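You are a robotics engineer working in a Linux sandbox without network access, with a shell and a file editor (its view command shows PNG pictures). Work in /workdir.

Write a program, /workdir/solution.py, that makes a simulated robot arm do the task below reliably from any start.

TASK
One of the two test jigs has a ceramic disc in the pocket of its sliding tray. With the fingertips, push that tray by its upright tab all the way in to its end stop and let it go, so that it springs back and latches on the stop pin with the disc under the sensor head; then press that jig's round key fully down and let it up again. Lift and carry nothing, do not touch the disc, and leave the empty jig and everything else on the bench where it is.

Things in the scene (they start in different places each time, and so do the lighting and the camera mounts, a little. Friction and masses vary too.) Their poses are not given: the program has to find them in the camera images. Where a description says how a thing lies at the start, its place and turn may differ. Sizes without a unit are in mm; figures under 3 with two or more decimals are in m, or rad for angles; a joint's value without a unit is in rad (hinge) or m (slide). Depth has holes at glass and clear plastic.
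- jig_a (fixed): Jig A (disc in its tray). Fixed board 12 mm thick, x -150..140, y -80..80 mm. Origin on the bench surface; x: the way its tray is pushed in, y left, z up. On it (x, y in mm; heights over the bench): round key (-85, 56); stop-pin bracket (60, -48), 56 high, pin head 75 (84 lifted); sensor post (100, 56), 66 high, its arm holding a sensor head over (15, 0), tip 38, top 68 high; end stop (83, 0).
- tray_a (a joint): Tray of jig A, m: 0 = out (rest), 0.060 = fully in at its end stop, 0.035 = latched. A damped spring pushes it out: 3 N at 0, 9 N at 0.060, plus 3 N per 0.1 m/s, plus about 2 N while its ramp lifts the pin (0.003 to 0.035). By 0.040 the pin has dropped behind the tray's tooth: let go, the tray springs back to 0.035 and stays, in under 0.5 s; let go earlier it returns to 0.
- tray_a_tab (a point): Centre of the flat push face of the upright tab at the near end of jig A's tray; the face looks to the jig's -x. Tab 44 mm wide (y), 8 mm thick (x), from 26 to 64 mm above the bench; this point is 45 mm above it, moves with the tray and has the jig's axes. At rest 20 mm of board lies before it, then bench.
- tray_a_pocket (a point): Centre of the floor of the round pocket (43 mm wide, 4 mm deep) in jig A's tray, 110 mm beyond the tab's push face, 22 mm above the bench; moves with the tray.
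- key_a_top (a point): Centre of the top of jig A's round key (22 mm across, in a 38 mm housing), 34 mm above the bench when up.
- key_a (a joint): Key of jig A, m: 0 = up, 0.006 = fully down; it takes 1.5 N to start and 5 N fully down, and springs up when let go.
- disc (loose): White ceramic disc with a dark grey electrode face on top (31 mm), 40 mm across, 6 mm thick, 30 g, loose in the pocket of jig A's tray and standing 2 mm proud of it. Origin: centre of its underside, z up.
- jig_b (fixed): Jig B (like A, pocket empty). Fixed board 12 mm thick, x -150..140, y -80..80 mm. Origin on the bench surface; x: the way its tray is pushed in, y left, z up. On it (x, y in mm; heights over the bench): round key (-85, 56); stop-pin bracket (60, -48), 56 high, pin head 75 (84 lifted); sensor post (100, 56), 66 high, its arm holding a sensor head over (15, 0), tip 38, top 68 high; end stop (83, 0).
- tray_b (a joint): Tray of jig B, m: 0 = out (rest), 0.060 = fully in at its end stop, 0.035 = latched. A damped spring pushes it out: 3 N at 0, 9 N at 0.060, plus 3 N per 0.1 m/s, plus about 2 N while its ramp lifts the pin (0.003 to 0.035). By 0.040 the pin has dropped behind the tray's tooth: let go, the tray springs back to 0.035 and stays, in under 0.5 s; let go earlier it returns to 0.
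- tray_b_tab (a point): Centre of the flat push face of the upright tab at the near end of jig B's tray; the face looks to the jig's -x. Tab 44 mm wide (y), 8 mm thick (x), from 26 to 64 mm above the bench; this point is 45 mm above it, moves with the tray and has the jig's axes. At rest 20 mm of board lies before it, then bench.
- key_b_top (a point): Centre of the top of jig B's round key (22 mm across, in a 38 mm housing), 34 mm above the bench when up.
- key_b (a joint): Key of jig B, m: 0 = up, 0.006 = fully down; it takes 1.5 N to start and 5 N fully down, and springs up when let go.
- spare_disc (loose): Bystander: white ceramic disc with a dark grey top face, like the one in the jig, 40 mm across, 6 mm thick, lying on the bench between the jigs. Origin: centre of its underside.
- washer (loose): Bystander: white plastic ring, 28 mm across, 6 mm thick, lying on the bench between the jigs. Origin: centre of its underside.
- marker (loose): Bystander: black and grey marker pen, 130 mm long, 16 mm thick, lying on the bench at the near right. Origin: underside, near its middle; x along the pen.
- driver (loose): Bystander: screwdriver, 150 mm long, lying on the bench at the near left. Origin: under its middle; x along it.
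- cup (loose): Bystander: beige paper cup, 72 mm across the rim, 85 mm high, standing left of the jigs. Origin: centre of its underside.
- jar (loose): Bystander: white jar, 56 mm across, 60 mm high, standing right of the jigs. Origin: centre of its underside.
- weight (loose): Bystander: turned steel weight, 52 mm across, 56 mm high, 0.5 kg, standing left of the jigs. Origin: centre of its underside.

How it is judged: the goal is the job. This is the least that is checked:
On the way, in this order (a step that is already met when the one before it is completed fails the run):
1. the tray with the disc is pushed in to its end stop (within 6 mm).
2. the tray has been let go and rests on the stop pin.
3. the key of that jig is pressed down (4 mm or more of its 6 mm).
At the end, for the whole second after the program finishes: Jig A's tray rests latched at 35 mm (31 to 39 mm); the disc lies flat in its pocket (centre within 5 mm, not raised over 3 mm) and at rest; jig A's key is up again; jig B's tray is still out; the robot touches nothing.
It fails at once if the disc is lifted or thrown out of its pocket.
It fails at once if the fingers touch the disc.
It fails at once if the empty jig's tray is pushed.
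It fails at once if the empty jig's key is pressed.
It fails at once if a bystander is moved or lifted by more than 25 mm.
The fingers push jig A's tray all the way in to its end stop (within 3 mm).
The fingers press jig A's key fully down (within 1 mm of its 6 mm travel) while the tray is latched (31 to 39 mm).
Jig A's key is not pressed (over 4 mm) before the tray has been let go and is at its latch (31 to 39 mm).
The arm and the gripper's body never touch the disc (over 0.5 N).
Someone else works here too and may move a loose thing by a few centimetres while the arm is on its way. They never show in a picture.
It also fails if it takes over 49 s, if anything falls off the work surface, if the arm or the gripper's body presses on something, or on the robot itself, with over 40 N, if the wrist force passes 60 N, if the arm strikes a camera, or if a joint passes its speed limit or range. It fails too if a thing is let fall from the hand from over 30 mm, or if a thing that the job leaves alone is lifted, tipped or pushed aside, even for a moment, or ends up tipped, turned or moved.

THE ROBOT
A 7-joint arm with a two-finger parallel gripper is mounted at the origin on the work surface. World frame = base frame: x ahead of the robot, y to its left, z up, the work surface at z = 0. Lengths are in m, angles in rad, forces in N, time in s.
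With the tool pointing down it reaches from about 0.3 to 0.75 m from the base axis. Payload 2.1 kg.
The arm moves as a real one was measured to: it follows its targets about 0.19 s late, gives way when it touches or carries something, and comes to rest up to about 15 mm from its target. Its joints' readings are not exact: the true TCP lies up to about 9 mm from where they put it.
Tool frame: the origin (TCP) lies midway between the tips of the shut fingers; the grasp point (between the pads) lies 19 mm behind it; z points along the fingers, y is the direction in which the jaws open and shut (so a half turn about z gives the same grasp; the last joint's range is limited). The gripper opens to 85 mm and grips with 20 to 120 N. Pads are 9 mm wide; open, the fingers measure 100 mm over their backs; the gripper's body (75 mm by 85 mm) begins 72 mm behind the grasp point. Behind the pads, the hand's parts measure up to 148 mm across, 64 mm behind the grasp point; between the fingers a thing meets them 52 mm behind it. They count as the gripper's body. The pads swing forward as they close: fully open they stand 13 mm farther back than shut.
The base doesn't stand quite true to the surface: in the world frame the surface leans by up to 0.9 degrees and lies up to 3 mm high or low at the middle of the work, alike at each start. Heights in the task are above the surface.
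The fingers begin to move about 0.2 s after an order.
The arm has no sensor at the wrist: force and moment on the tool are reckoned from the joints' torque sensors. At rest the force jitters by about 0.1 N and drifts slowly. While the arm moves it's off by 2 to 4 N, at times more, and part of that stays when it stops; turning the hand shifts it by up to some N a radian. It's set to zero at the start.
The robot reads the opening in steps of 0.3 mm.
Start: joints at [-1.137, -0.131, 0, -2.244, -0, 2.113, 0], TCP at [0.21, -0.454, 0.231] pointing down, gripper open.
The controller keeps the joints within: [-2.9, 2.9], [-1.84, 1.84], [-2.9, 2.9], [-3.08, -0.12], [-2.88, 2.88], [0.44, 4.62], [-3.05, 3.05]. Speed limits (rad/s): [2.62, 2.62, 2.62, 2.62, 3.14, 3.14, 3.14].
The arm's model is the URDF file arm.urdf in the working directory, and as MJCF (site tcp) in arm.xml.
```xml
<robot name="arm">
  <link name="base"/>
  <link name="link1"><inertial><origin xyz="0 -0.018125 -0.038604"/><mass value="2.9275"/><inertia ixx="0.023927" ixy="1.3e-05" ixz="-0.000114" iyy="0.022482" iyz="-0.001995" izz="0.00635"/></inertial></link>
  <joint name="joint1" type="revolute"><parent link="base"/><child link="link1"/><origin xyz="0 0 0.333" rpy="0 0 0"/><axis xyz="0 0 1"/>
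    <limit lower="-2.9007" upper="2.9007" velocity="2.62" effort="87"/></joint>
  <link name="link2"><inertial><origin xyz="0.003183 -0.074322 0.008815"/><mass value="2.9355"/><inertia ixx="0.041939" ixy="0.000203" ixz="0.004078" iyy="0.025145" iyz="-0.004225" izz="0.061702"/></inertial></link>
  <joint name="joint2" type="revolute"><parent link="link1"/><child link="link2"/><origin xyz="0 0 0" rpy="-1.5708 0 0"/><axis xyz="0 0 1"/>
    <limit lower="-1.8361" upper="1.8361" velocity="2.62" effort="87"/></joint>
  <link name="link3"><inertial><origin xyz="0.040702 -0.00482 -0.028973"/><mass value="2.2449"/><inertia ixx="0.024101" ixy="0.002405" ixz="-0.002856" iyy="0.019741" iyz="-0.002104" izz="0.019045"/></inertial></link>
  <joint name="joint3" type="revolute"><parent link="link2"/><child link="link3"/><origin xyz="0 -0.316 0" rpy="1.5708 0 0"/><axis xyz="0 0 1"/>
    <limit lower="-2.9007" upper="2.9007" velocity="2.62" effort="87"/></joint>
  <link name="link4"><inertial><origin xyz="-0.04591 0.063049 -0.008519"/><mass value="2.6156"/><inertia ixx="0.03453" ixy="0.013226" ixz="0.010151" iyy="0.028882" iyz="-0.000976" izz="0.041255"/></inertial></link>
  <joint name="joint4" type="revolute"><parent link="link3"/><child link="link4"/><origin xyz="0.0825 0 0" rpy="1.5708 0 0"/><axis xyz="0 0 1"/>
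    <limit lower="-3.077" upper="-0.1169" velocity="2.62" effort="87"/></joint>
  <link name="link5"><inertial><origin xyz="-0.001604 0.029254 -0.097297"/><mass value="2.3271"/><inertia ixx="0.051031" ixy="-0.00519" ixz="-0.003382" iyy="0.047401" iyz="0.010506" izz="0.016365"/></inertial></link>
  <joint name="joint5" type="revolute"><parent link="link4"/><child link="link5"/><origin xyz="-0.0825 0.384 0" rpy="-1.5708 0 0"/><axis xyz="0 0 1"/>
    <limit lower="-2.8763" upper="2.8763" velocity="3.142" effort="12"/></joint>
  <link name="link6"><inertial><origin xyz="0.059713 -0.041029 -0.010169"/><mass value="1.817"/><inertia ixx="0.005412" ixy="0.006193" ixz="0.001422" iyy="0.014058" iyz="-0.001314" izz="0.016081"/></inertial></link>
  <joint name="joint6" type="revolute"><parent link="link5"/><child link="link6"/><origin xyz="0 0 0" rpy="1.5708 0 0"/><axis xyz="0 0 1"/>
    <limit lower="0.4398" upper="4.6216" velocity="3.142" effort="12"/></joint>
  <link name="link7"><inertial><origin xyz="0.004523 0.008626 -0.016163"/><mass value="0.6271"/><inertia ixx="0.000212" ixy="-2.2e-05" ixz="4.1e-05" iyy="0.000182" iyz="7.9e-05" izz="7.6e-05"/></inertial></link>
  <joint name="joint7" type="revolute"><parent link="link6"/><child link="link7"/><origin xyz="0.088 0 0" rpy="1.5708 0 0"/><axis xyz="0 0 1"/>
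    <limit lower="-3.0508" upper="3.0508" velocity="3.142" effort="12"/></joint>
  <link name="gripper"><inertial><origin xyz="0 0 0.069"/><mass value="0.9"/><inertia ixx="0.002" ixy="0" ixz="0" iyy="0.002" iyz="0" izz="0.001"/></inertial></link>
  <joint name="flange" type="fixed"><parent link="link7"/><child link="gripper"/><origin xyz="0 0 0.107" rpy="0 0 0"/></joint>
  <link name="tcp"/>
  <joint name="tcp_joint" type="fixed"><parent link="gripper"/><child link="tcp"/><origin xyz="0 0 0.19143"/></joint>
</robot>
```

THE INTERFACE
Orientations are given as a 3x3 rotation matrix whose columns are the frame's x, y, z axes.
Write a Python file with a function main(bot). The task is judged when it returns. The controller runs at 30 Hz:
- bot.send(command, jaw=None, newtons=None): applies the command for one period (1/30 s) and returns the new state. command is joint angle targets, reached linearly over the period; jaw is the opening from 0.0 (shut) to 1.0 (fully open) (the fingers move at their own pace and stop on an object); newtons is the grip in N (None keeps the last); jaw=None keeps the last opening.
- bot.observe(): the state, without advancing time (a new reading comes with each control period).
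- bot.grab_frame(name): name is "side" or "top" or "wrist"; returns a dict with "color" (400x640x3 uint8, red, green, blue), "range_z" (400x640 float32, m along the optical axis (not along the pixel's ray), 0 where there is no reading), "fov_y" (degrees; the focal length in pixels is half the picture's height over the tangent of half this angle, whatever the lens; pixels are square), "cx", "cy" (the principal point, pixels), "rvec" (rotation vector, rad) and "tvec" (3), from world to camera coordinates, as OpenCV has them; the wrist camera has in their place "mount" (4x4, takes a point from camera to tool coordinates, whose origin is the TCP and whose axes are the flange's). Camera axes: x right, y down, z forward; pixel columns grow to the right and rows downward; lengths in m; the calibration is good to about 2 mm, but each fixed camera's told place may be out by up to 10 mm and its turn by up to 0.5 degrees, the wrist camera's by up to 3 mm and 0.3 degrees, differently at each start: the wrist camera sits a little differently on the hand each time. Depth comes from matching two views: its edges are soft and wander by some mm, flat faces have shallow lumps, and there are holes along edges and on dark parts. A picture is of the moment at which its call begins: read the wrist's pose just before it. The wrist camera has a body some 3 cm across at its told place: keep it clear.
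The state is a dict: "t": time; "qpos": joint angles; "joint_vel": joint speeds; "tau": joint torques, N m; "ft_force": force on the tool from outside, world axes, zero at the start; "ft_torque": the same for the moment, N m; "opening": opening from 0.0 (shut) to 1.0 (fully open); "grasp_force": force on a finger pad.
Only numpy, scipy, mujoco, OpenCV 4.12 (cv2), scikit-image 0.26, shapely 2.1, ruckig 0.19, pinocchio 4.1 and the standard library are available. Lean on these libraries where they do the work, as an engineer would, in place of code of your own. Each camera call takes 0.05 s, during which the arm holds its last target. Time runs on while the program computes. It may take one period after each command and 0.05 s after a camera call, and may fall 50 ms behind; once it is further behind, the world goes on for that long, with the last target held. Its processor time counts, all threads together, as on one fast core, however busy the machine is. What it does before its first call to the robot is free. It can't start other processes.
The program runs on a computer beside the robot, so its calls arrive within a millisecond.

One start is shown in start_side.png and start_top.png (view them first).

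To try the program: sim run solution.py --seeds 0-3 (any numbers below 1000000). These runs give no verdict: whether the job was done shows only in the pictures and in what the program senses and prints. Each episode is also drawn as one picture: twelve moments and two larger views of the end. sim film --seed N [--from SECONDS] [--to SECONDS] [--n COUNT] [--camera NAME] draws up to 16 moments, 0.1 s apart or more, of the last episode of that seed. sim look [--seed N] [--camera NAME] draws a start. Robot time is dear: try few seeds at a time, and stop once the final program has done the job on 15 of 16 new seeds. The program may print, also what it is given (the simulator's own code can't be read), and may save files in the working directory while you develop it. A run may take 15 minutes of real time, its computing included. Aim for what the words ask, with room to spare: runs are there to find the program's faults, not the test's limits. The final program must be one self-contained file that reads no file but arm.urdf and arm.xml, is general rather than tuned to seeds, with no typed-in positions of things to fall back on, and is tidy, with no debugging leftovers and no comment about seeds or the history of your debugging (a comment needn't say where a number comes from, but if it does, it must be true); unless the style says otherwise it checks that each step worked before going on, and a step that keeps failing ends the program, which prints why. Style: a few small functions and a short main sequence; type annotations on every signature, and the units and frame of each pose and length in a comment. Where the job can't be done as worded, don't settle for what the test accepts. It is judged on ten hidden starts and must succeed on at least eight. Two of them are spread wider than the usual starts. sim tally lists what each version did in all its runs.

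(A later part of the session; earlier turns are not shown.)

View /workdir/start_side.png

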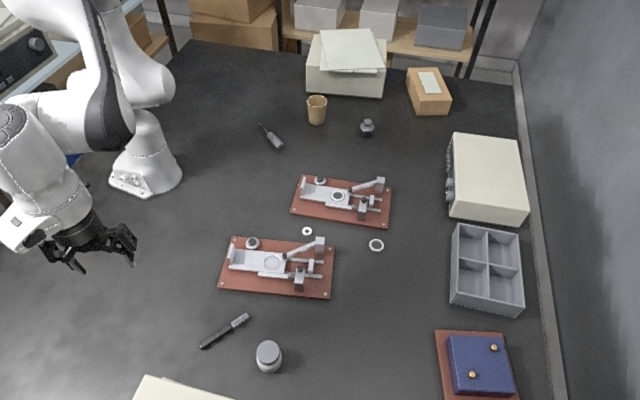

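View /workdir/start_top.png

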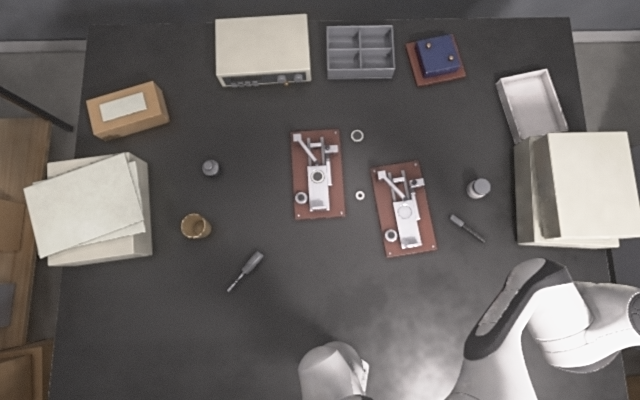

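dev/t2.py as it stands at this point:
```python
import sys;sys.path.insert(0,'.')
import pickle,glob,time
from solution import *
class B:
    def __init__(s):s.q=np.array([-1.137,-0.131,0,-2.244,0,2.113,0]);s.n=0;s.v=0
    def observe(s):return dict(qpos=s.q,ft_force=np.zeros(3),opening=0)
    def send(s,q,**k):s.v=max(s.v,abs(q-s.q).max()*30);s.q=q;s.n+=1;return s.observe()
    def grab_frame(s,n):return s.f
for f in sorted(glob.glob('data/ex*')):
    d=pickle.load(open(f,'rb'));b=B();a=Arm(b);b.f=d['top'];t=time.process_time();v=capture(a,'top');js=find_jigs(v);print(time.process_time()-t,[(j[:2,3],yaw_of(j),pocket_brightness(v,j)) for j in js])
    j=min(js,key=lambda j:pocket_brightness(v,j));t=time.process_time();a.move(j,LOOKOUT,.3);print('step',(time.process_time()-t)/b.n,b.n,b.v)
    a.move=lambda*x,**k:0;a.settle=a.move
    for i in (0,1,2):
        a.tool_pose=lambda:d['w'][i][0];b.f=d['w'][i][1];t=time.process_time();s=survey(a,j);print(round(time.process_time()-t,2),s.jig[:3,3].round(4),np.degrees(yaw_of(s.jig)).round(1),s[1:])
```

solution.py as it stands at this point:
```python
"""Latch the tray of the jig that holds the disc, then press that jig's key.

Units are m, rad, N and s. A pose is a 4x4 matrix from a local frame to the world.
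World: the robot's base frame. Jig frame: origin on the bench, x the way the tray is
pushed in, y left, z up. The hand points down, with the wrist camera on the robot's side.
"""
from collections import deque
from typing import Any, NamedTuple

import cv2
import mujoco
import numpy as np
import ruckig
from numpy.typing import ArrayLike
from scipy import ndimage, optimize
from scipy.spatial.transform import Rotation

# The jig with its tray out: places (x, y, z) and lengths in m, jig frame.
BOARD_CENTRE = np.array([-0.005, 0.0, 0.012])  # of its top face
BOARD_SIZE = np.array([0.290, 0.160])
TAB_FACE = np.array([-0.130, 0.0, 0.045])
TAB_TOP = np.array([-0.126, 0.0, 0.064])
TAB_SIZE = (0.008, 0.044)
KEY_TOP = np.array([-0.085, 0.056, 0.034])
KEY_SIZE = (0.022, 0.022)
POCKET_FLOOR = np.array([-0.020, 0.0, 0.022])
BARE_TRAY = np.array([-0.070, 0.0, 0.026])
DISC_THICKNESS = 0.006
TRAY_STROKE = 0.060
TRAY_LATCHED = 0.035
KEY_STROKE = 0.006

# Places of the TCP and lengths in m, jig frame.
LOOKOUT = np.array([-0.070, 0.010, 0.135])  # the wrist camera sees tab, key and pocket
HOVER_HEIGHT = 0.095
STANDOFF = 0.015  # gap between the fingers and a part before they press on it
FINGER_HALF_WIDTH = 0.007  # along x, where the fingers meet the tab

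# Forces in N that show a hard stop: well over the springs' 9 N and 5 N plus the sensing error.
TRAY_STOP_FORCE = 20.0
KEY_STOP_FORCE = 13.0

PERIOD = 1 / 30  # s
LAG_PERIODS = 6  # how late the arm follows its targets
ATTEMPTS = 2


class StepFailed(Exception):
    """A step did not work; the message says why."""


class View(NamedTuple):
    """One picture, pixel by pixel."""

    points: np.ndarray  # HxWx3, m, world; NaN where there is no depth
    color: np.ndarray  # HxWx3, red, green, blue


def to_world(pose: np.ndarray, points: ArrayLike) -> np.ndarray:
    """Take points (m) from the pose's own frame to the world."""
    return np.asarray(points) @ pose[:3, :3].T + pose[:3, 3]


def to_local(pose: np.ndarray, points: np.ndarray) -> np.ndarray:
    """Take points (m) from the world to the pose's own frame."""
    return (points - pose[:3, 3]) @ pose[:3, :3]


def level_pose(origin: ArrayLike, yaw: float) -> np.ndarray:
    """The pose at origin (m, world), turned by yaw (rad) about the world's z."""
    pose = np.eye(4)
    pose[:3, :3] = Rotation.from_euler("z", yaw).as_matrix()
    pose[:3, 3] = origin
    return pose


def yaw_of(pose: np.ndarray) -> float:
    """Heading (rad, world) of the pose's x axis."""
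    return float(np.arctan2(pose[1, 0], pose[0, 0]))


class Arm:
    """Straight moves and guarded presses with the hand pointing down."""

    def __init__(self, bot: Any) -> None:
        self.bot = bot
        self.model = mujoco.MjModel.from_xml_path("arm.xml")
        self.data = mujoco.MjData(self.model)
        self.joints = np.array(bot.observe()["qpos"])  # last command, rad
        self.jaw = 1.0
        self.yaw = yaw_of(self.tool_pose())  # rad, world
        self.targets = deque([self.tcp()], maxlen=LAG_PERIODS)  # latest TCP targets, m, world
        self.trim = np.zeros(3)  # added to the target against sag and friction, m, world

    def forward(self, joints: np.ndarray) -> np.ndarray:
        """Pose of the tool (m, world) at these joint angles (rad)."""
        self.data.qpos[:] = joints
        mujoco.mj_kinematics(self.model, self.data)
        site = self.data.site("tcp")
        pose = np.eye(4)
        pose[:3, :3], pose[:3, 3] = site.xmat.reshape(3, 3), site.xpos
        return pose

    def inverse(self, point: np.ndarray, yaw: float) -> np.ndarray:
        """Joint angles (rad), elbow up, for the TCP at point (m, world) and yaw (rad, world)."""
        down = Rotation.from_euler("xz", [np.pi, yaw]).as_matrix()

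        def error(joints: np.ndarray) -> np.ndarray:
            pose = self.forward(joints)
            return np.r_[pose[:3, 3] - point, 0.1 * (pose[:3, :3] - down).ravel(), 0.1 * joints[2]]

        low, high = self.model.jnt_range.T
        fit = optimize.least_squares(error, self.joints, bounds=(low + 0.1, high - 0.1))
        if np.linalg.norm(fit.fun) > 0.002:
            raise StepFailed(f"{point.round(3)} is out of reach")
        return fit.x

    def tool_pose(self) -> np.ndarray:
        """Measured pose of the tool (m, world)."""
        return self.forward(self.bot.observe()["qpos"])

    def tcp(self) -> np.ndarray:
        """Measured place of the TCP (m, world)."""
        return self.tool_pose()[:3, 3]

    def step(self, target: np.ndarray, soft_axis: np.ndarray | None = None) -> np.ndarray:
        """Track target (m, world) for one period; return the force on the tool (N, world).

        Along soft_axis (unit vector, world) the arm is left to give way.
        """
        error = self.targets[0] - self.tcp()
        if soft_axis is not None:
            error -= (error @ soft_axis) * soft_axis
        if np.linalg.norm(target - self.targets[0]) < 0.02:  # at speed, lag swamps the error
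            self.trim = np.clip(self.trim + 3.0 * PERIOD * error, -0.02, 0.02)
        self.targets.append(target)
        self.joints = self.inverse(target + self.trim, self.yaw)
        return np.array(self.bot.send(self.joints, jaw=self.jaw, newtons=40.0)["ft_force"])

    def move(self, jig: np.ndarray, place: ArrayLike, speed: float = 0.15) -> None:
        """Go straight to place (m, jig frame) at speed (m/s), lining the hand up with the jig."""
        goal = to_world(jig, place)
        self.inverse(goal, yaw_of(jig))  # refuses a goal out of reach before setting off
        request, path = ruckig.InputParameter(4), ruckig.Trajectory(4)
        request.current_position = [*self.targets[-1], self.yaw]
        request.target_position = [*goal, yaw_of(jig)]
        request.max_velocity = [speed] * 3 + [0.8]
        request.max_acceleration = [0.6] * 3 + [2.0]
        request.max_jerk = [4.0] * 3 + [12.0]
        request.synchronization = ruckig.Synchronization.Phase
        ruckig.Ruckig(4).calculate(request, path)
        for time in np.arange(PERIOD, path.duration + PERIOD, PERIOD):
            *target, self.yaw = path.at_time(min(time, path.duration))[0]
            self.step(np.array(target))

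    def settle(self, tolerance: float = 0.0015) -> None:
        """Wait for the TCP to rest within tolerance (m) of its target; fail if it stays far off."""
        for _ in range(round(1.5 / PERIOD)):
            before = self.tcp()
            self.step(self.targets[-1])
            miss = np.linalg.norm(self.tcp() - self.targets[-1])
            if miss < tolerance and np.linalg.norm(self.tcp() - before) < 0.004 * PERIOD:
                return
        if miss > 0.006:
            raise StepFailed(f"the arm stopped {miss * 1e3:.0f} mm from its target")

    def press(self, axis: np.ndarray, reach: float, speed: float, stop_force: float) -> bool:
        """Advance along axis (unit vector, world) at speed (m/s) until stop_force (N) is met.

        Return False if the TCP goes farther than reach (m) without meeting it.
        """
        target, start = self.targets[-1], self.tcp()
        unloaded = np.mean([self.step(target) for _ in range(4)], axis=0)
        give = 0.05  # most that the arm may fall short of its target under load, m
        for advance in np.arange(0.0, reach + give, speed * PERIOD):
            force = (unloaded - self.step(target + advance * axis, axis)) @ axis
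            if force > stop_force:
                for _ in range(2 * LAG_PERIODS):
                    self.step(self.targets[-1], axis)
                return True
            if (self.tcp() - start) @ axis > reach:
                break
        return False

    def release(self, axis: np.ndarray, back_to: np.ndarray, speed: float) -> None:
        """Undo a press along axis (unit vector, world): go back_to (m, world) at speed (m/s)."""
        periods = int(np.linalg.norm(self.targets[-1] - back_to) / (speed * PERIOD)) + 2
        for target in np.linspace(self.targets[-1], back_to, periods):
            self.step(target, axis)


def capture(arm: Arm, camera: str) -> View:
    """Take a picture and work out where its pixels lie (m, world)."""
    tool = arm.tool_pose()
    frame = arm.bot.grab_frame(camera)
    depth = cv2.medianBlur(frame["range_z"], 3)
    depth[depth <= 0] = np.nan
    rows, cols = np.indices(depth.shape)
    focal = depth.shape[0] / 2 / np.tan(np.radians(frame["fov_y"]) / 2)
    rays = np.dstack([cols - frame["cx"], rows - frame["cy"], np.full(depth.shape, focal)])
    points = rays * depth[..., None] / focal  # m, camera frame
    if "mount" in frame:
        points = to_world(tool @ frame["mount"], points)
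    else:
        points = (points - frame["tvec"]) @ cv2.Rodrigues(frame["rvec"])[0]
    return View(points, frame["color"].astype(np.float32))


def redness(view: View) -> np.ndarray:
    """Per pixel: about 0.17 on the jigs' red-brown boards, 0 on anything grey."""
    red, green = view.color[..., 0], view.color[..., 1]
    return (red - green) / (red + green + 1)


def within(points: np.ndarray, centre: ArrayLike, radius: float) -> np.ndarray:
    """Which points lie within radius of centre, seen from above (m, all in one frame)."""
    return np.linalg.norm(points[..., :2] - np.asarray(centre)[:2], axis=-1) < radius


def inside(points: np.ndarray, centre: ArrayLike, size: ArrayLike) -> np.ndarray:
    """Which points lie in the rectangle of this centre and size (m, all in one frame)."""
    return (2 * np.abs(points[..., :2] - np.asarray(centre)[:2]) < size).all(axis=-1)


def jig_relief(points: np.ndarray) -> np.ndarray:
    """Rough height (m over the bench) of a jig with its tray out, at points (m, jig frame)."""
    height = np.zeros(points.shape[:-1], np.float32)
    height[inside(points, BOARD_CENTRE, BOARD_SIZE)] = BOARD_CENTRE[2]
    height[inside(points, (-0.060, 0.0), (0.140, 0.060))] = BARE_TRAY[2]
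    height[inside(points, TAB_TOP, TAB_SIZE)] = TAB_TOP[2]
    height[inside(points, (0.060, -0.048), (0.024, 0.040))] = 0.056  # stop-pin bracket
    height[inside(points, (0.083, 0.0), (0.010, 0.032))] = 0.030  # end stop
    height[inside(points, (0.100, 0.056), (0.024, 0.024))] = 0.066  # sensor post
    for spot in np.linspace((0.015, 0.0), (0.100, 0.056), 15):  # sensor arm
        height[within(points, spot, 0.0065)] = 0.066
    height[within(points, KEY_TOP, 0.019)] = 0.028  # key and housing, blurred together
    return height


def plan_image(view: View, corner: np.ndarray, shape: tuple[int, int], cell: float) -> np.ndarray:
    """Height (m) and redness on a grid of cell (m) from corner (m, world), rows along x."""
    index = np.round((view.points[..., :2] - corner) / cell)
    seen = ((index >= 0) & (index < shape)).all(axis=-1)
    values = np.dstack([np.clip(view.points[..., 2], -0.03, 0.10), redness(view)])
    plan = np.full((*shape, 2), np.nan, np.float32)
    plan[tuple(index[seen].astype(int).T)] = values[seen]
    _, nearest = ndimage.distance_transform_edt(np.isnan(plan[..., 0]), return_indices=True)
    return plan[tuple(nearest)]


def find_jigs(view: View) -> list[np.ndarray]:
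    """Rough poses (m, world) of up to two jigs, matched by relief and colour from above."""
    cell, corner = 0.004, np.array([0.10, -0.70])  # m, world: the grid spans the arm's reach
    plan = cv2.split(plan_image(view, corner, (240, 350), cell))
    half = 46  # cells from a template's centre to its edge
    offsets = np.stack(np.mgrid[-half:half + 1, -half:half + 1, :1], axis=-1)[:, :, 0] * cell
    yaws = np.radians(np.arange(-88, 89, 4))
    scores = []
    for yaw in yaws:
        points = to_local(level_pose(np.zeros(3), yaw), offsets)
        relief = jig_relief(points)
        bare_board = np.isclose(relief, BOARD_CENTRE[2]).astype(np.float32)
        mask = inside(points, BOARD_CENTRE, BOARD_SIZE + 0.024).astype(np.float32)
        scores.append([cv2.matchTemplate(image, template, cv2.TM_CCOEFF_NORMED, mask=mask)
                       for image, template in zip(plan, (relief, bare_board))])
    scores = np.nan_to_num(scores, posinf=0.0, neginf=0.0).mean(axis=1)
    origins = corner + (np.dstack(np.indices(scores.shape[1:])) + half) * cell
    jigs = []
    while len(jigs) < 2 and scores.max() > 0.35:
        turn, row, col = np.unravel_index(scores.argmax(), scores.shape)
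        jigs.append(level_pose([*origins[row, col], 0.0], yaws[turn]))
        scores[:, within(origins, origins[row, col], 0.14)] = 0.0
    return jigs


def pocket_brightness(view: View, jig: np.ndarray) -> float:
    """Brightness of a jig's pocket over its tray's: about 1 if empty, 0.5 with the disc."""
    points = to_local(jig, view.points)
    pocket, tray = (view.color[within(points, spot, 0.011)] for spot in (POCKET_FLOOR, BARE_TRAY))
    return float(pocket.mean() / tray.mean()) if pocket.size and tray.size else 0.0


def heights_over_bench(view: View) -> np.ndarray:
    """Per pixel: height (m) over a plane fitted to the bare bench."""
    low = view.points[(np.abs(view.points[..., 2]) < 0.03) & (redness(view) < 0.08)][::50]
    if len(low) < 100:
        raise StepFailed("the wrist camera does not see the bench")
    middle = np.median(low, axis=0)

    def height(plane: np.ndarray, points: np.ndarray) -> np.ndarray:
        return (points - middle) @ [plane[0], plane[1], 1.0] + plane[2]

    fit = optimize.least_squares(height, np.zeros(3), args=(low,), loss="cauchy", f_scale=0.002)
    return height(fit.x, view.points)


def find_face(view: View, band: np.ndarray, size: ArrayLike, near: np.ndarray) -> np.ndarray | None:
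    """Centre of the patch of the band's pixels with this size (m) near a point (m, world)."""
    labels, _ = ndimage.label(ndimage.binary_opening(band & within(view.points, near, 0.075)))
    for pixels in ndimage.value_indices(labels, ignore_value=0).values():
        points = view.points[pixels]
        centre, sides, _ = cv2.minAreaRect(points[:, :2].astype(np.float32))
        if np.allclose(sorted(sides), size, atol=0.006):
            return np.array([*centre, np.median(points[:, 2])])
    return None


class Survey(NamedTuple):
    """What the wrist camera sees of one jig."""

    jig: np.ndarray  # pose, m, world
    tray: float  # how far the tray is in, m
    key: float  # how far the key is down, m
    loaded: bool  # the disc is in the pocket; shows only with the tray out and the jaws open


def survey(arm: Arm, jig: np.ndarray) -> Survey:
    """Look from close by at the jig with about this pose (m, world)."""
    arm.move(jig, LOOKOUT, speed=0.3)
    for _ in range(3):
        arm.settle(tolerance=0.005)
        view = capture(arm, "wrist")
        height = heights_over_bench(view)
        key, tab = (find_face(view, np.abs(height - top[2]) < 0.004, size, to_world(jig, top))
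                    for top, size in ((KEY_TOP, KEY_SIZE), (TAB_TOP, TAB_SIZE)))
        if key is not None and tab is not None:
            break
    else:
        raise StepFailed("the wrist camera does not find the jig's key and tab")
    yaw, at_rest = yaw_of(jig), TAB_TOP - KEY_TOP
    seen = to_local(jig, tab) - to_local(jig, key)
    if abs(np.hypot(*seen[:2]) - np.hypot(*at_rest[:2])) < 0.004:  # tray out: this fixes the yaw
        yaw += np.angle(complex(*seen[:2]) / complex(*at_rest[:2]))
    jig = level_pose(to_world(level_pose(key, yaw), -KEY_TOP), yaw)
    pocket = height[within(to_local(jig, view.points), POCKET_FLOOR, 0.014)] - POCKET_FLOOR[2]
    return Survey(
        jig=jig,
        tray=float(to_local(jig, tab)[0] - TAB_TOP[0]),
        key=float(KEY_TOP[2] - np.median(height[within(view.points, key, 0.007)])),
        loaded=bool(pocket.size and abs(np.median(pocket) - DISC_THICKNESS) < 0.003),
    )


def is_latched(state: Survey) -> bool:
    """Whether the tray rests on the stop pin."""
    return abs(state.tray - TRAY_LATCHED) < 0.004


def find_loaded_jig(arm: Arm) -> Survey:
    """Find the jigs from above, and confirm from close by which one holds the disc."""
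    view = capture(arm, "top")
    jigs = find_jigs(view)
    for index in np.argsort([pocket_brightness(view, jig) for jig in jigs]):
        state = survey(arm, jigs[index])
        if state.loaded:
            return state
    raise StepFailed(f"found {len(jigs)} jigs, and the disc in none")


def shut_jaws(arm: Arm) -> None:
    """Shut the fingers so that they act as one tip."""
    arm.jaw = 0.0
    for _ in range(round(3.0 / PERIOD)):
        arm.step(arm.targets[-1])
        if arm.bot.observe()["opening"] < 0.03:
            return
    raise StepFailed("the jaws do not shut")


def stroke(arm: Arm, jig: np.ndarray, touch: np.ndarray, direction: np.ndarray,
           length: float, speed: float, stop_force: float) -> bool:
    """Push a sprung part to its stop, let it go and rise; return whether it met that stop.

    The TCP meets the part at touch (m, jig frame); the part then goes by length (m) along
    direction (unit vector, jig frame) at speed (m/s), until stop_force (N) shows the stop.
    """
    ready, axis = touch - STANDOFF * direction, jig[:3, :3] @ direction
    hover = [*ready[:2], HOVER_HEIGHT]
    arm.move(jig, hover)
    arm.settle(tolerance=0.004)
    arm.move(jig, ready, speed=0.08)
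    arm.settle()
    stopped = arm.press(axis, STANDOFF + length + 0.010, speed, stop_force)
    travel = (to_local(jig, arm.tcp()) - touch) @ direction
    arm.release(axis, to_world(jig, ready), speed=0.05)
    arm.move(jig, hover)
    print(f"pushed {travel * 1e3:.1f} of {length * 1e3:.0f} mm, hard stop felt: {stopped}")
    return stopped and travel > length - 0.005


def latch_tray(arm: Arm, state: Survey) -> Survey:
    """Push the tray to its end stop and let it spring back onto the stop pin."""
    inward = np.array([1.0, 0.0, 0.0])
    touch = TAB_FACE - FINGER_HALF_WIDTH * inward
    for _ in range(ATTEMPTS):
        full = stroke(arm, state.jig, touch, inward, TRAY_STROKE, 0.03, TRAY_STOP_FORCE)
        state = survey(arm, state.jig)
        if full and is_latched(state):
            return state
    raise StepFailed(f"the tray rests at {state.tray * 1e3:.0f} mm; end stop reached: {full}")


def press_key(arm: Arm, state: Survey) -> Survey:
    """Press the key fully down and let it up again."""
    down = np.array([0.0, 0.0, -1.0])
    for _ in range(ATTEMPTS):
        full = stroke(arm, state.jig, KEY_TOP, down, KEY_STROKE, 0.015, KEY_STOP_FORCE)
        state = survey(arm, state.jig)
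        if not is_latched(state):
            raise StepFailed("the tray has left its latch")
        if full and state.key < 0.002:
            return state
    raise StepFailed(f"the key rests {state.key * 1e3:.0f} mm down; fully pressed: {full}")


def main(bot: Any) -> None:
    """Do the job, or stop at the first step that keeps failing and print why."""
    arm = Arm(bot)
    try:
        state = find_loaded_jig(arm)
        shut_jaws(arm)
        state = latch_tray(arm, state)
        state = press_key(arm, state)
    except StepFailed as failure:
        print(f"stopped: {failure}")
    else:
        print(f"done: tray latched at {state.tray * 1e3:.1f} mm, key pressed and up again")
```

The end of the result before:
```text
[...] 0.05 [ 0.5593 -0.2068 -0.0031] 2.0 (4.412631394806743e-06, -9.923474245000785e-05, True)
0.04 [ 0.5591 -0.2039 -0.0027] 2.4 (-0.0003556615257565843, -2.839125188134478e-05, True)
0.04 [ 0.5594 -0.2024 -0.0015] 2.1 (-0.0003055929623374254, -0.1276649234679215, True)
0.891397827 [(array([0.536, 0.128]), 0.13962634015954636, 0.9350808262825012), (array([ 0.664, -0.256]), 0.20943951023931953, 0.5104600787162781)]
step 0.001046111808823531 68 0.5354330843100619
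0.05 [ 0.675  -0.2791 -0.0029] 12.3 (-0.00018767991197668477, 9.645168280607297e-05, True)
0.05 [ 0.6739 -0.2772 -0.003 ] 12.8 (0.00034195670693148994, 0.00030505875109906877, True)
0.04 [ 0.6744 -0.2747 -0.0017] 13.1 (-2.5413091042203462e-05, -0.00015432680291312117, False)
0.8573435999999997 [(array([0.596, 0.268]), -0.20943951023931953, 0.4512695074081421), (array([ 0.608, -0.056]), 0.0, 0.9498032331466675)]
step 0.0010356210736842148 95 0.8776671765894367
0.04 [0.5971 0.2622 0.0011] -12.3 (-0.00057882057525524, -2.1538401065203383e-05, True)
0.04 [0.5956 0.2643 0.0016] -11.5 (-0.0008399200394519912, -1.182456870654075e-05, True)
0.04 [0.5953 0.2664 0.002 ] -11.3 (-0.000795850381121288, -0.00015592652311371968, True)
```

```bash
cd /workdir; python3 - <<'E'
s=open('solution.py').read()
s=s.replace('''        points = (points - frame["tvec"]) @ cv2.Rodrigues(frame["rvec"])[0]
''','''        points = (points - frame["tvec"]) @ cv2.Rodrigues(frame["rvec"])[0]
    points[points[..., 2] > CEILING] = np.nan
''')
s=s.replace('''PERIOD = 1 / 30''','''CEILING = 0.11  # m, world z: what the cameras see above it, such as the hand, is ignored
PERIOD = 1 / 30''')
s=s.replace("NaN where there is no depth","NaN where there is no depth or above CEILING")
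s=s.replace("np.clip(view.points[..., 2], -0.03, 0.10)","np.maximum(view.points[..., 2], -0.03)")
open('solution.py','w').write(s)
E
grep -n CEILING solution.py; python3 dev/t2.py | grep -v step
cat solution.py dev/tail.py > dev/spy.py; sim run dev/spy.py --seeds 1-2
```

```text
43:CEILING = 0.11  # m, world z: what the cameras see above it, such as the hand, is ignored
56:    points: np.ndarray  # HxWx3, m, world; NaN where there is no depth or above CEILING
207:    points[points[..., 2] > CEILING] = np.nan
0.899829974 [(array([0.632, 0.112]), 0.06981317007977318, 0.9808610081672668), (array([ 0.56 , -0.204]), 0.06981317007977318, 0.5411893129348755)]
0.04 [ 0.5593 -0.2068 -0.0031] 2.0 (4.412631394806743e-06, -9.923474245000785e-05, True)
0.04 [ 0.5591 -0.2039 -0.0027] 2.4 (-0.0003556615257565843, -2.839125188134478e-05, True)
0.04 [ 0.5594 -0.2024 -0.0015] 2.1 (-0.0003055929623374254, -0.0007152909202503138, True)
0.876103503 [(array([0.536, 0.128]), 0.13962634015954636, 0.9350808262825012), (array([ 0.664, -0.256]), 0.20943951023931953, 0.5104600787162781)]
0.05 [ 0.675  -0.2791 -0.0029] 12.3 (-0.00018767991197668477, 9.645168280607297e-05, True)
0.04 [ 0.6739 -0.2772 -0.003 ] 12.8 (0.00034195670693148994, 0.00030505875109906877, True)
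0.04 [ 0.6744 -0.2747 -0.0017] 13.1 (-2.5413091042203462e-05, 4.222131992422801e-05, False)
0.8714627949999998 [(array([0.596, 0.268]), -0.20943951023931953, 0.4512695074081421), (array([ 0.608, -0.056]), 0.0, 0.9498032331466675)]
0.05 [0.5971 0.2622 0.0011] -12.3 (-0.00057882057525524, -2.1538401065203383e-05, True)
0.05 [0.5956 0.2643 0.0016] -11.5 (-0.0008399200394519912, -1.182456870654075e-05, True)
0.05 [0.5953 0.2664 0.002 ] -11.3 (-0.000795850381121288, -1.3705161737126437e-05, True)
seed 1: ran (34.28 s, 1.12 s of it while the program computed)
  peaks (forces smoothed over 0.04 s; joint_speed as a share of its limit): {'wrist_N': 26.58, 'joint_speed': 0.2}
  printed:
    t 4.5 survey [ 674.1 -276.6   -2.6] yaw 13.2 tray 0.4 key 0.2 True
    pushed 55.8 of 60 mm, hard stop felt: True
    t 20.7 survey [ 674.3 -276.    -3.1] yaw 13.2 tray 34.0 key 0.1 True
    pushed 5.4 of 6 mm, hard stop felt: True
    t 32.9 survey [ 674.1 -276.1   -3. ] yaw 13.2 tray 34.0 key 0.1 True
    done: tray latched at 34.0 mm, key pressed and up again
    042510
seed 2: ran (38.28 s, 1.08 s of it while the program computed)
  peaks (forces smoothed over 0.04 s; joint_speed as a share of its limit): {'wrist_N': 23.38, 'joint_speed': 0.33}
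  printed:
    t 4.8 survey [595.7 265.2   1.7] yaw -11.3 tray -0.2 key 0.1 True
    pushed 52.8 of 60 mm, hard stop felt: True
    t 21.5 survey [596.2 264.7   1.7] yaw -11.3 tray 34.1 key 0.1 True
    pushed 52.9 of 60 mm, hard stop felt: True
    t 37.0 survey [596.1 264.6   1.8] yaw -11.3 tray 34.0 key 0.0 True
    stopped: the tray rests at 34 mm; end stop reached: False
    063264
seed 1 drawn, picture: /workdir/pics/film_12_1.png
seed 2 drawn, picture: /workdir/pics/film_12_2.png
2 run
```

```bash
cd /workdir; cat > dev/an.py <<'E'
import sys;sys.path.insert(0,'.')
import pickle,glob,time
from solution import *
np.set_printoptions(precision=1,suppress=True,linewidth=200)
class B:
    q=np.array([-1.137,-0.131,0,-2.244,0,2.113,0])
    def observe(s):return dict(qpos=s.q)
    def grab_frame(s,n):return s.f
b=B();a=Arm(b);ims=[]
for tag in sys.argv[1:]:
    d=pickle.load(open(f'data/run_{tag}.pkl','rb'));row=[]
    for i0,i1,fi,si in d['press'][:2]:
        jig=d['sv'][si]['jig'];print(tag,'press')
        for c,s in d['log'][i0-60:i1+70:6]:
            T=a.forward(s['qpos']);print('%.1f'%s['t'],to_local(jig,a.forward(c)[:3,3])*1e3,to_local(jig,T[:3,3])*1e3,s['ft_force']@jig[:3,:3],np.degrees(T[:3,2]@jig[:3,:2]))
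        row.append(d['frames'][fi][2]['color'][...,::-1])
    ims.append(np.hstack(row))
cv2.imwrite('pics/stop.png',np.vstack(ims))
E
python3 dev/an.py 042510 063264 | head -150
```

View /workdir/pics/stop.png

```text
042510 press
8.1 [-147.8   -8.2   65.9] [-150.9    0.3   86.3] [2.8 4.5 1.9] [-0.4  0.4]
8.3 [-148.7   -8.2   47.8] [-150.1   -0.4   68.4] [2.3 4.3 1.3] [-0.4  0.4]
8.5 [-149.9   -7.9   39.5] [-150.    -0.8   49.5] [2.4 4.7 0.8] [-0.5  0.5]
8.7 [-150.9   -7.4   41.2] [-150.8   -0.8   39.3] [2.  4.7 0.3] [-0.6  0.6]
8.9 [-151.6   -6.8   44.7] [-150.9   -1.2   39.1] [2.  5.1 0.9] [-0.5  0.6]
9.1 [-152.3   -6.1   48.3] [-150.8   -1.3   39.5] [2.  4.8 0.6] [-0.5  0.5]
9.3 [-153.2   -5.1   51. ] [-149.9   -2.2   42.1] [2.1 5.4 0.4] [-0.3  0.4]
9.5 [-154.8   -3.5   51.9] [-148.8   -3.3   45.3] [2.2 4.8 0.3] [-0.1  0.2]
9.7 [-156.8   -1.4   51.3] [-148.3   -3.7   46.6] [2.3 5.2 0.6] [-0.   0.1]
9.9 [-158.9    0.7   50.4] [-149.5   -2.6   45.9] [1.9 5.  0.4] [-0.1  0.2]
10.1 [-159.8    1.7   50.2] [-152.    -0.2   44.8] [2.3 4.4 0.3] [-0.3  0.4]
10.3 [-157.7    1.4   50.3] [-153.3    1.1   44.9] [2.8 4.  0.2] [-0.4  0.4]
10.5 [-151.7    0.8   50.2] [-153.3    1.    45.3] [2.8 4.1 0.4] [-0.4  0.4]
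10.7 [-145.7    0.1   50.1] [-152.8    1.5   45.3] [2.6 4.  0.2] [-0.4  0.4]
10.9 [-139.7   -1.    49.6] [-148.8    2.2   47.1] [3.2 4.2 0.3] [-0.2  0.2]
11.1 [-133.7   -2.2   47.5] [-143.2    1.8   50.1] [ 3.   5.  -0.3] [ 0.1 -0.1]
11.3 [-127.7   -3.1   44.3] [-139.5    1.1   50.4] [-0.6  5.8  3.1] [ 0.2 -0.1]
11.5 [-121.7   -3.7   41. ] [-137.4    1.1   50.4] [-1.2  5.5  4.8] [0. 0.]
11.7 [-115.7   -4.3   37.8] [-133.3    1.1   50.3] [-4.2  5.6  7.1] [-0.1  0.1]
11.9 [-109.7   -4.9   34.6] [-131.     1.    50.2] [-4.8  6.5  8.8] [-0.3  0.4]
12.1 [-103.7   -5.5   31.5] [-126.3    0.9   50.2] [-5.6  6.5 10.8] [-0.4  0.4]
12.3 [-97.7  -6.1  28.4] [-121.3    0.9   50.1] [-6.4  7.7 13.3] [-0.5  0.5]
12.5 [-91.7  -6.6  25.4] [-116.2    0.8   50.1] [-6.3  8.3 13.7] [-0.6  0.6]
12.7 [-85.7  -6.9  25. ] [-109.6   -0.1   47.4] [-5.8  8.3 13.5] [-0.5  0.5]
12.9 [-79.7  -6.5  25. ] [-101.9   -1.    45. ] [-5.6  8.5 13. ] [-0.4  0.4]
13.1 [-73.7  -5.9  25. ] [-96.1  -1.1  44.9] [-6.3  7.8 12.8] [-0.4  0.4]
13.3 [-67.7  -5.3  25.1] [-91.1  -1.   45. ] [-6.7  7.7 12.9] [-0.5  0.5]
13.5 [-61.7  -4.7  25. ] [-86.2  -1.   45.1] [-6.8  7.5 13.5] [-0.6  0.5]
13.7 [-55.7  -4.1  25. ] [-81.3  -1.   45.1] [-7.2  7.  12.6] [-0.6  0.6]
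13.9 [-49.7  -3.5  25. ] [-81.   -0.9  45.2] [-10.8   7.3  13. ] [-1.1  0.9]
14.1 [-43.7  -3.   25. ] [-81.   -0.8  45.3] [-13.2   7.3  13.6] [-1.7  1.2]
14.3 [-37.7  -2.5  25. ] [-81.   -0.7  45.4] [-15.5   7.2  14.2] [-2.2  1.5]
14.5 [-32.7  -2.1  25. ] [-81.   -0.6  45.4] [-18.1   7.5  14.7] [-2.9  1.8]
14.7 [-32.7  -1.8  25. ] [-81.1  -0.6  45.4] [-18.6   7.7  15.2] [-3.4  1.9]
14.9 [-32.7  -1.4  25. ] [-81.2  -0.6  45.4] [-18.6   7.6  15.2] [-3.5  1.9]
15.2 [-42.6  -1.   25. ] [-81.2  -0.7  45.5] [-17.9   8.2  15. ] [-3.5  1.9]
15.3 [-52.5  -0.5  25. ] [-81.6  -0.7  45.2] [-14.4   8.   15.7] [-3.6  1.9]
15.6 [-62.4  -0.1  25. ] [-81.8  -0.8  45. ] [-11.8   8.2  16.7] [-3.5  1.8]
15.8 [-72.3   0.4  25.1] [-82.3  -1.2  43. ] [-7.2  7.3 10.8] [-2.8  1.3]
15.9 [-82.2   1.4  28.4] [-85.3  -2.1  34.5] [-5.9  5.8  7.4] [-2.2  0.8]
16.1 [-92.1   2.7  36.1] [-92.5  -2.2  31.2] [-4.6  3.8  3.1] [-2.1  0.7]
16.4 [-102.     4.    44.3] [-101.5   -2.1   31.4] [-3.4  3.  -0.5] [-2.   0.7]
16.6 [-111.8    5.2   52.3] [-108.    -2.3   33.3] [ 1.7  4.3 -0.6] [-1.7  0.5]
16.8 [-121.7    5.9   56.7] [-108.4    0.6   44.6] [2.  4.8 0.4] [-1.1  0.2]
16.9 [-131.6    5.    54.5] [-115.9    2.3   52.5] [2.3 4.9 0.2] [-1.  0.]
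17.1 [-141.5    3.8   50.1] [-127.5    1.3   50.5] [2.6 5.4 0.8] [-1.   0.1]
042510 press
23.3 [-79.1  49.3  72.1] [-84.9  55.8  89.7] [2.6 5.2 1.8] [-0.6  0.1]
23.5 [-79.4  49.6  54.2] [-83.9  55.1  74.8] [3.3 5.5 0.7] [-0.6  0.1]
23.7 [-80.2  50.3  43.8] [-83.4  54.9  56. ] [2.9 4.8 0. ] [-0.7  0.2]
23.9 [-81.1  50.9  44.7] [-83.7  55.2  43.8] [ 3.4  4.4 -0.5] [-0.8  0.3]
24.1 [-81.9  51.4  48.2] [-83.6  55.1  43.1] [ 3.2  4.5 -0. ] [-0.8  0.3]
24.3 [-82.7  51.9  51.8] [-83.5  55.   43.3] [ 3.1  4.6 -0.2] [-0.8  0.3]
24.5 [-83.8  52.6  54.8] [-82.7  54.4  45.6] [ 3.   4.9 -0.7] [-0.6  0.1]
24.7 [-85.5  53.9  55.9] [-81.4  53.5  49. ] [ 3.   5.  -0.5] [-0.3 -0. ]
24.9 [-87.9  55.5  55.4] [-80.8  53.   50.6] [ 3.1  4.9 -0.5] [-0.2 -0.1]
25.1 [-90.3  57.3  54.5] [-81.7  53.6  50.1] [ 3.5  4.9 -0.2] [-0.3 -0.1]
25.3 [-91.6  58.3  54.1] [-84.4  55.5  48.9] [3.7 5.1 0.3] [-0.5  0.1]
25.5 [-91.4  58.2  53.2] [-86.3  56.9  48.8] [3.6 4.9 0. ] [-0.6  0.2]
25.7 [-90.5  57.5  50.2] [-86.8  57.2  48.7] [3.9 4.8 0.2] [-0.7  0.2]
25.9 [-89.3  56.7  47.2] [-87.5  57.8  48. ] [3.8 5.3 0.2] [-0.7  0.2]
26.1 [-87.7  55.6  44.2] [-87.7  57.9  47.6] [ 3.6  4.9 -0.1] [-0.7  0.2]
26.3 [-86.1  54.4  41.2] [-87.5  57.8  46.9] [4.  4.9 0.2] [-0.7  0.2]
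26.5 [-84.6  53.4  38.2] [-87.5  57.8  44. ] [ 3.3  4.3 -0.2] [-0.7  0.2]
26.7 [-83.1  52.3  35.2] [-87.5  57.8  40.4] [3.1 4.3 0.4] [-0.7  0.2]
26.9 [-81.6  51.2  32.2] [-87.5  57.8  37.2] [3.1 4.2 0.2] [-0.7  0.2]
27.1 [-80.1  50.2  29.2] [-87.4  57.7  34.5] [2.1 4.6 1.6] [-0.7  0.2]
27.3 [-78.7  49.1  26.2] [-87.3  57.7  33.3] [1.3 5.1 2.3] [-0.8  0.3]
27.5 [-77.3  48.1  23.2] [-87.3  57.6  31.5] [0.1 6.  3. ] [-0.9  0.3]
27.7 [-76.   47.2  20.2] [-87.2  57.6  29.5] [-0.7  6.8  4.7] [-1.   0.4]
27.9 [-74.7  46.3  17.2] [-87.   57.4  28.9] [-2.   8.2  7.4] [-1.   0.4]
28.1 [-73.5  45.4  14.2] [-87.   57.4  28.8] [-3.2  8.8  9.6] [-1.   0.4]
28.3 [-72.3  44.6  11.2] [-87.   57.4  28.7] [-4.1  9.4 11.5] [-1.   0.4]
28.5 [-71.2  43.8   8.2] [-86.9  57.3  28.6] [-5.1  9.9 13.4] [-1.1  0.5]
28.7 [-70.   43.    8.2] [-86.9  57.3  28.6] [-5.5 10.4 14. ] [-1.2  0.6]
28.9 [-68.9  42.2   8.2] [-86.9  57.2  28.6] [-5.8 10.7 14. ] [-1.4  0.7]
29.2 [-67.9  41.5  16.4] [-86.8  57.2  28.7] [-5.4 10.9 11.7] [-1.5  0.8]
29.4 [-68.   41.2  26.2] [-83.3  54.6  29.4] [-0.7  7.1  4.4] [-1.3  0.7]
29.6 [-70.7  43.3  36.1] [-77.3  50.4  32.5] [1.2 6.  2.6] [-0.8  0.3]
29.8 [-76.2  47.3  46. ] [-74.3  48.2  35.4] [ 2.4  4.6 -0.2] [-0.5  0. ]
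30.0 [-82.9  52.2  54.4] [-72.7  47.   39.5] [ 2.5  4.6 -0.6] [-0.2 -0.2]
30.2 [-90.5  57.8  64.5] [-73.6  47.7  47.6] [ 2.5  4.7 -0.2] [ 0.2 -0.4]
30.4 [-93.6  60.1  88.5] [-79.5  51.9  57.7] [ 3.   5.8 -0.9] [ 0.2 -0.5]
30.6 [-94.4  60.7 103.5] [-82.7  54.1  81.1] [ 3.2  5.2 -0.6] [ 0.2 -0.5]
30.8 [-95.3  60.9 104.7] [-84.2  55.1 100.5] [3.  5.6 0.5] [ 0.4 -0.6]
31.0 [-90.1  45.1 115. ] [-86.3  56.  102.9] [ 3.9  4.9 -0.1] [ 0.4 -0.6]
31.2 [-82.3  21.4 135.6] [-88.4  47.2 110.8] [ 2.2  6.  -1.1] [ 0.2 -0.5]
063264 press
8.6 [-146.1    6.2   66.6] [-150.3    1.7   86.2] [-0.1  0.2  0.3] [-0.5 -0.4]
8.8 [-147.4    4.9   48.1] [-149.4    2.7   70.1] [ 0.4  0.  -0.4] [-0.5 -0.4]
8.9 [-149.1    3.2   38.6] [-149.4    2.7   50.9] [ 0.9  1.1 -0.9] [-0.6 -0.5]
9.2 [-150.3    2.    40. ] [-150.7    1.3   39. ] [ 0.2  0.4 -0.5] [-0.8 -0.6]
9.3 [-150.9    1.3   43.9] [-150.9    1.1   38.3] [ 0.2  0.4 -0. ] [-0.8 -0.6]
9.6 [-151.6    0.6   47.8] [-150.7    1.3   38.8] [-0.2  0.1 -0.1] [-0.7 -0.6]
9.8 [-152.6   -0.5   50.9] [-149.6    2.4   41.8] [-0.2  0.4  0.1] [-0.5 -0.4]
9.9 [-154.4   -2.3   51.9] [-148.5    3.5   45.2] [-0.4  0.5 -0.9] [-0.3 -0.1]
10.2 [-156.3   -4.1   51.5] [-150.1    1.9   46.2] [-0.   0.3 -1.2] [-0.3 -0.1]
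10.3 [-156.8   -4.6   50.8] [-152.5   -0.4   45.8] [ 0.2  0.5 -1.1] [-0.4 -0.3]
10.6 [-156.2   -4.    50.5] [-153.5   -1.5   45.4] [ 0.2  0.3 -1. ] [-0.5 -0.4]
10.8 [-153.7   -3.1   50.2] [-153.5   -1.5   45.4] [ 0.3  0.3 -1.1] [-0.5 -0.4]
10.9 [-147.7   -2.1   50. ] [-152.9   -2.1   45.4] [ 0.3  0.  -1.2] [-0.5 -0.4]
11.2 [-141.7   -0.4   49.7] [-150.7   -3.6   45.8] [ 0.   0.3 -1. ] [-0.4 -0.4]
11.3 [-135.7    1.6   48.7] [-145.9   -2.6   48.5] [-0.2 -0.2 -0.3] [-0.1 -0.1]
11.6 [-129.7    2.8   46. ] [-142.8   -1.7   49.6] [-3.9 -2.2  3.5] [0. 0.]
11.8 [-123.7    3.8   43.3] [-140.5   -1.7   49.6] [-4.1 -2.1  3.8] [-0.1 -0.1]
11.9 [-117.7    4.8   40.6] [-136.4   -1.8   49.5] [-6.7 -2.1  7.6] [-0.2 -0.2]
12.2 [-111.7    5.9   37.9] [-134.3   -1.8   49.4] [-7.  -3.1  8.4] [-0.4 -0.4]
12.3 [-105.7    6.9   35.3] [-129.6   -1.9   49.4] [-7.3 -4.1 10. ] [-0.5 -0.5]
12.6 [-99.7   8.1  32.7] [-124.7   -1.9   49.3] [-8.3 -5.  11.5] [-0.7 -0.6]
12.8 [-93.7   9.3  30.1] [-119.8   -2.    49.2] [-9.3 -5.9 13.2] [-0.8 -0.7]
12.9 [-87.7  10.3  27.9] [-113.4   -1.2   47.5] [-7.5 -5.3 11.4] [-0.7 -0.7]
13.2 [-81.7  10.7  27.1] [-106.     0.3   44.3] [-7.8 -3.1  8.2] [-0.7 -0.6]
13.3 [-75.7   9.9  29.2] [-101.9    2.8   38. ] [-8.4 -3.1  7.7] [-0.8 -0.7]
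13.6 [-69.7   8.   33.9] [-96.5   3.1  37. ] [-9.7 -1.8  5.4] [-0.8 -0.7]
13.8 [-63.7   6.2  38.6] [-92.2   2.9  37.2] [-9.1  0.3  1.6] [-0.9 -0.8]
13.9 [-57.7   4.5  43.3] [-88.2   2.7  37.3] [-8.9  1.4 -1.1] [-1.1 -0.9]
14.2 [-51.7   2.9  47.9] [-84.3   2.4  37.5] [-9.2  2.8 -3.6] [-1.2 -1. ]
14.3 [-45.7   1.5  52.3] [-84.    2.2  37.7] [-12.1   3.7  -5.3] [-1.7 -1.3]
14.6 [-39.7   0.2  56.7] [-83.9   2.   37.9] [-13.9   4.4  -7. ] [-2.3 -1.5]
14.8 [-33.7  -0.9  60.9] [-84.    1.8  38. ] [-15.5   5.   -8.8] [-2.9 -1.7]
14.9 [-27.7  -2.   65. ] [-84.    1.7  38.2] [-17.8   5.5 -10.4] [-3.5 -1.9]
15.2 [-23.7  -2.9  65. ] [-84.    1.4  38.5] [-20.7   5.9 -10.7] [-4.1 -2. ]
15.3 [-23.7  -3.7  65. ] [-84.2   1.3  38.5] [-21.2   5.9 -10.1] [-4.5 -2.1]
15.6 [-25.4  -4.5  65. ] [-84.2   1.3  38.5] [-21.3   6.1  -9.7] [-4.6 -2.1]
15.8 [-35.3  -5.3  65. ] [-84.2   1.4  38.5] [-20.2   5.2  -9.9] [-4.6 -2.1]
16.0 [-45.2  -6.2  65. ] [-84.5   1.4  38.4] [-17.5   5.2  -8.3] [-4.6 -2.1]
16.2 [-55.1  -7.   65. ] [-84.8   1.4  38.3] [-13.6   6.   -8.4] [-4.6 -2. ]
16.4 [-65.   -7.9  65. ] [-84.8   1.4  38.6] [-9.3  5.4 -8.7] [-4.  -1.6]
16.6 [-74.9  -8.5  65. ] [-86.8   0.1  41.9] [-7.9  4.9 -6.6] [-3.5 -1.2]
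16.8 [-84.8  -8.1  65. ] [-93.   -1.2  45.1] [-6.5  3.5 -6.8] [-3.2 -1. ]
17.0 [-94.7  -7.3  64.6] [-100.9   -1.6   46.5] [-5.6  1.8 -4.4] [-3. -1.]
17.2 [-104.6   -6.1   62.8] [-108.2   -2.4   50. ] [-5.2  1.6 -4. ] [-2.8 -0.9]
17.4 [-114.5   -4.8   58.6] [-107.5   -2.3   54.7] [-0.4  0.5 -1.1] [-1.8 -0.3]
17.6 [-124.4   -3.5   52.5] [-112.1   -1.8   53.9] [ 0.7  0.2 -0.4] [-1.4 -0. ]
17.8 [-134.3   -2.9   48.7] [-122.9   -0.    47.3] [-0.4  0.5  0.1] [-1.4 -0.1]
063264 press
24.4 [-145.7    5.5   66.7] [-150.2    1.7   86.3] [-0.3 -0.4  1.5] [-0.9  0.1]
24.6 [-147.     4.3   48.1] [-149.1    2.5   70.3] [0.6 0.1 1.4] [-0.9  0. ]
24.8 [-148.9    2.8   38.6] [-149.1    2.2   50.8] [-0.6 -0.2  0.4] [-1.  -0.1]
25.0 [-150.2    1.8   39.9] [-150.4    0.8   38.9] [ 0.4 -0.   0. ] [-1.1 -0.2]
25.2 [-151.1    1.4   43.9] [-150.6    0.6   38.3] [0.6 0.2 0.2] [-1.1 -0.2]
25.4 [-152.     1.1   47.9] [-150.4    0.8   38.7] [ 0.3  0.2 -0.1] [-1.1 -0.2]
25.6 [-153.2    0.3   51. ] [-149.2    2.    41.8] [-0.1 -0.2  0.1] [-0.9  0. ]
25.8 [-155.2   -1.2   52. ] [-148.1    3.1   45.3] [ 0.4  0.1 -0.2] [-0.6  0.3]
26.0 [-157.4   -2.8   51.5] [-149.5    1.7   46.2] [0.9 0.4 0.4] [-0.6  0.3]
26.2 [-158.2   -3.3   50.8] [-152.2   -0.5   45.7] [1.  0.  0.3] [-0.8  0.1]
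26.4 [-157.6   -2.7   50.5] [-153.5   -1.4   45.4] [ 0.5 -0.1 -0.2] [-0.8  0. ]
26.6 [-155.2   -1.8   50.3] [-153.6   -1.4   45.4] [ 0.5 -0.4 -0.3] [-0.8  0. ]
26.8 [-149.2   -1.    50.1] [-153.6   -1.4   45.4] [ 0.5 -0.5 -0.2] [-0.8  0. ]
```

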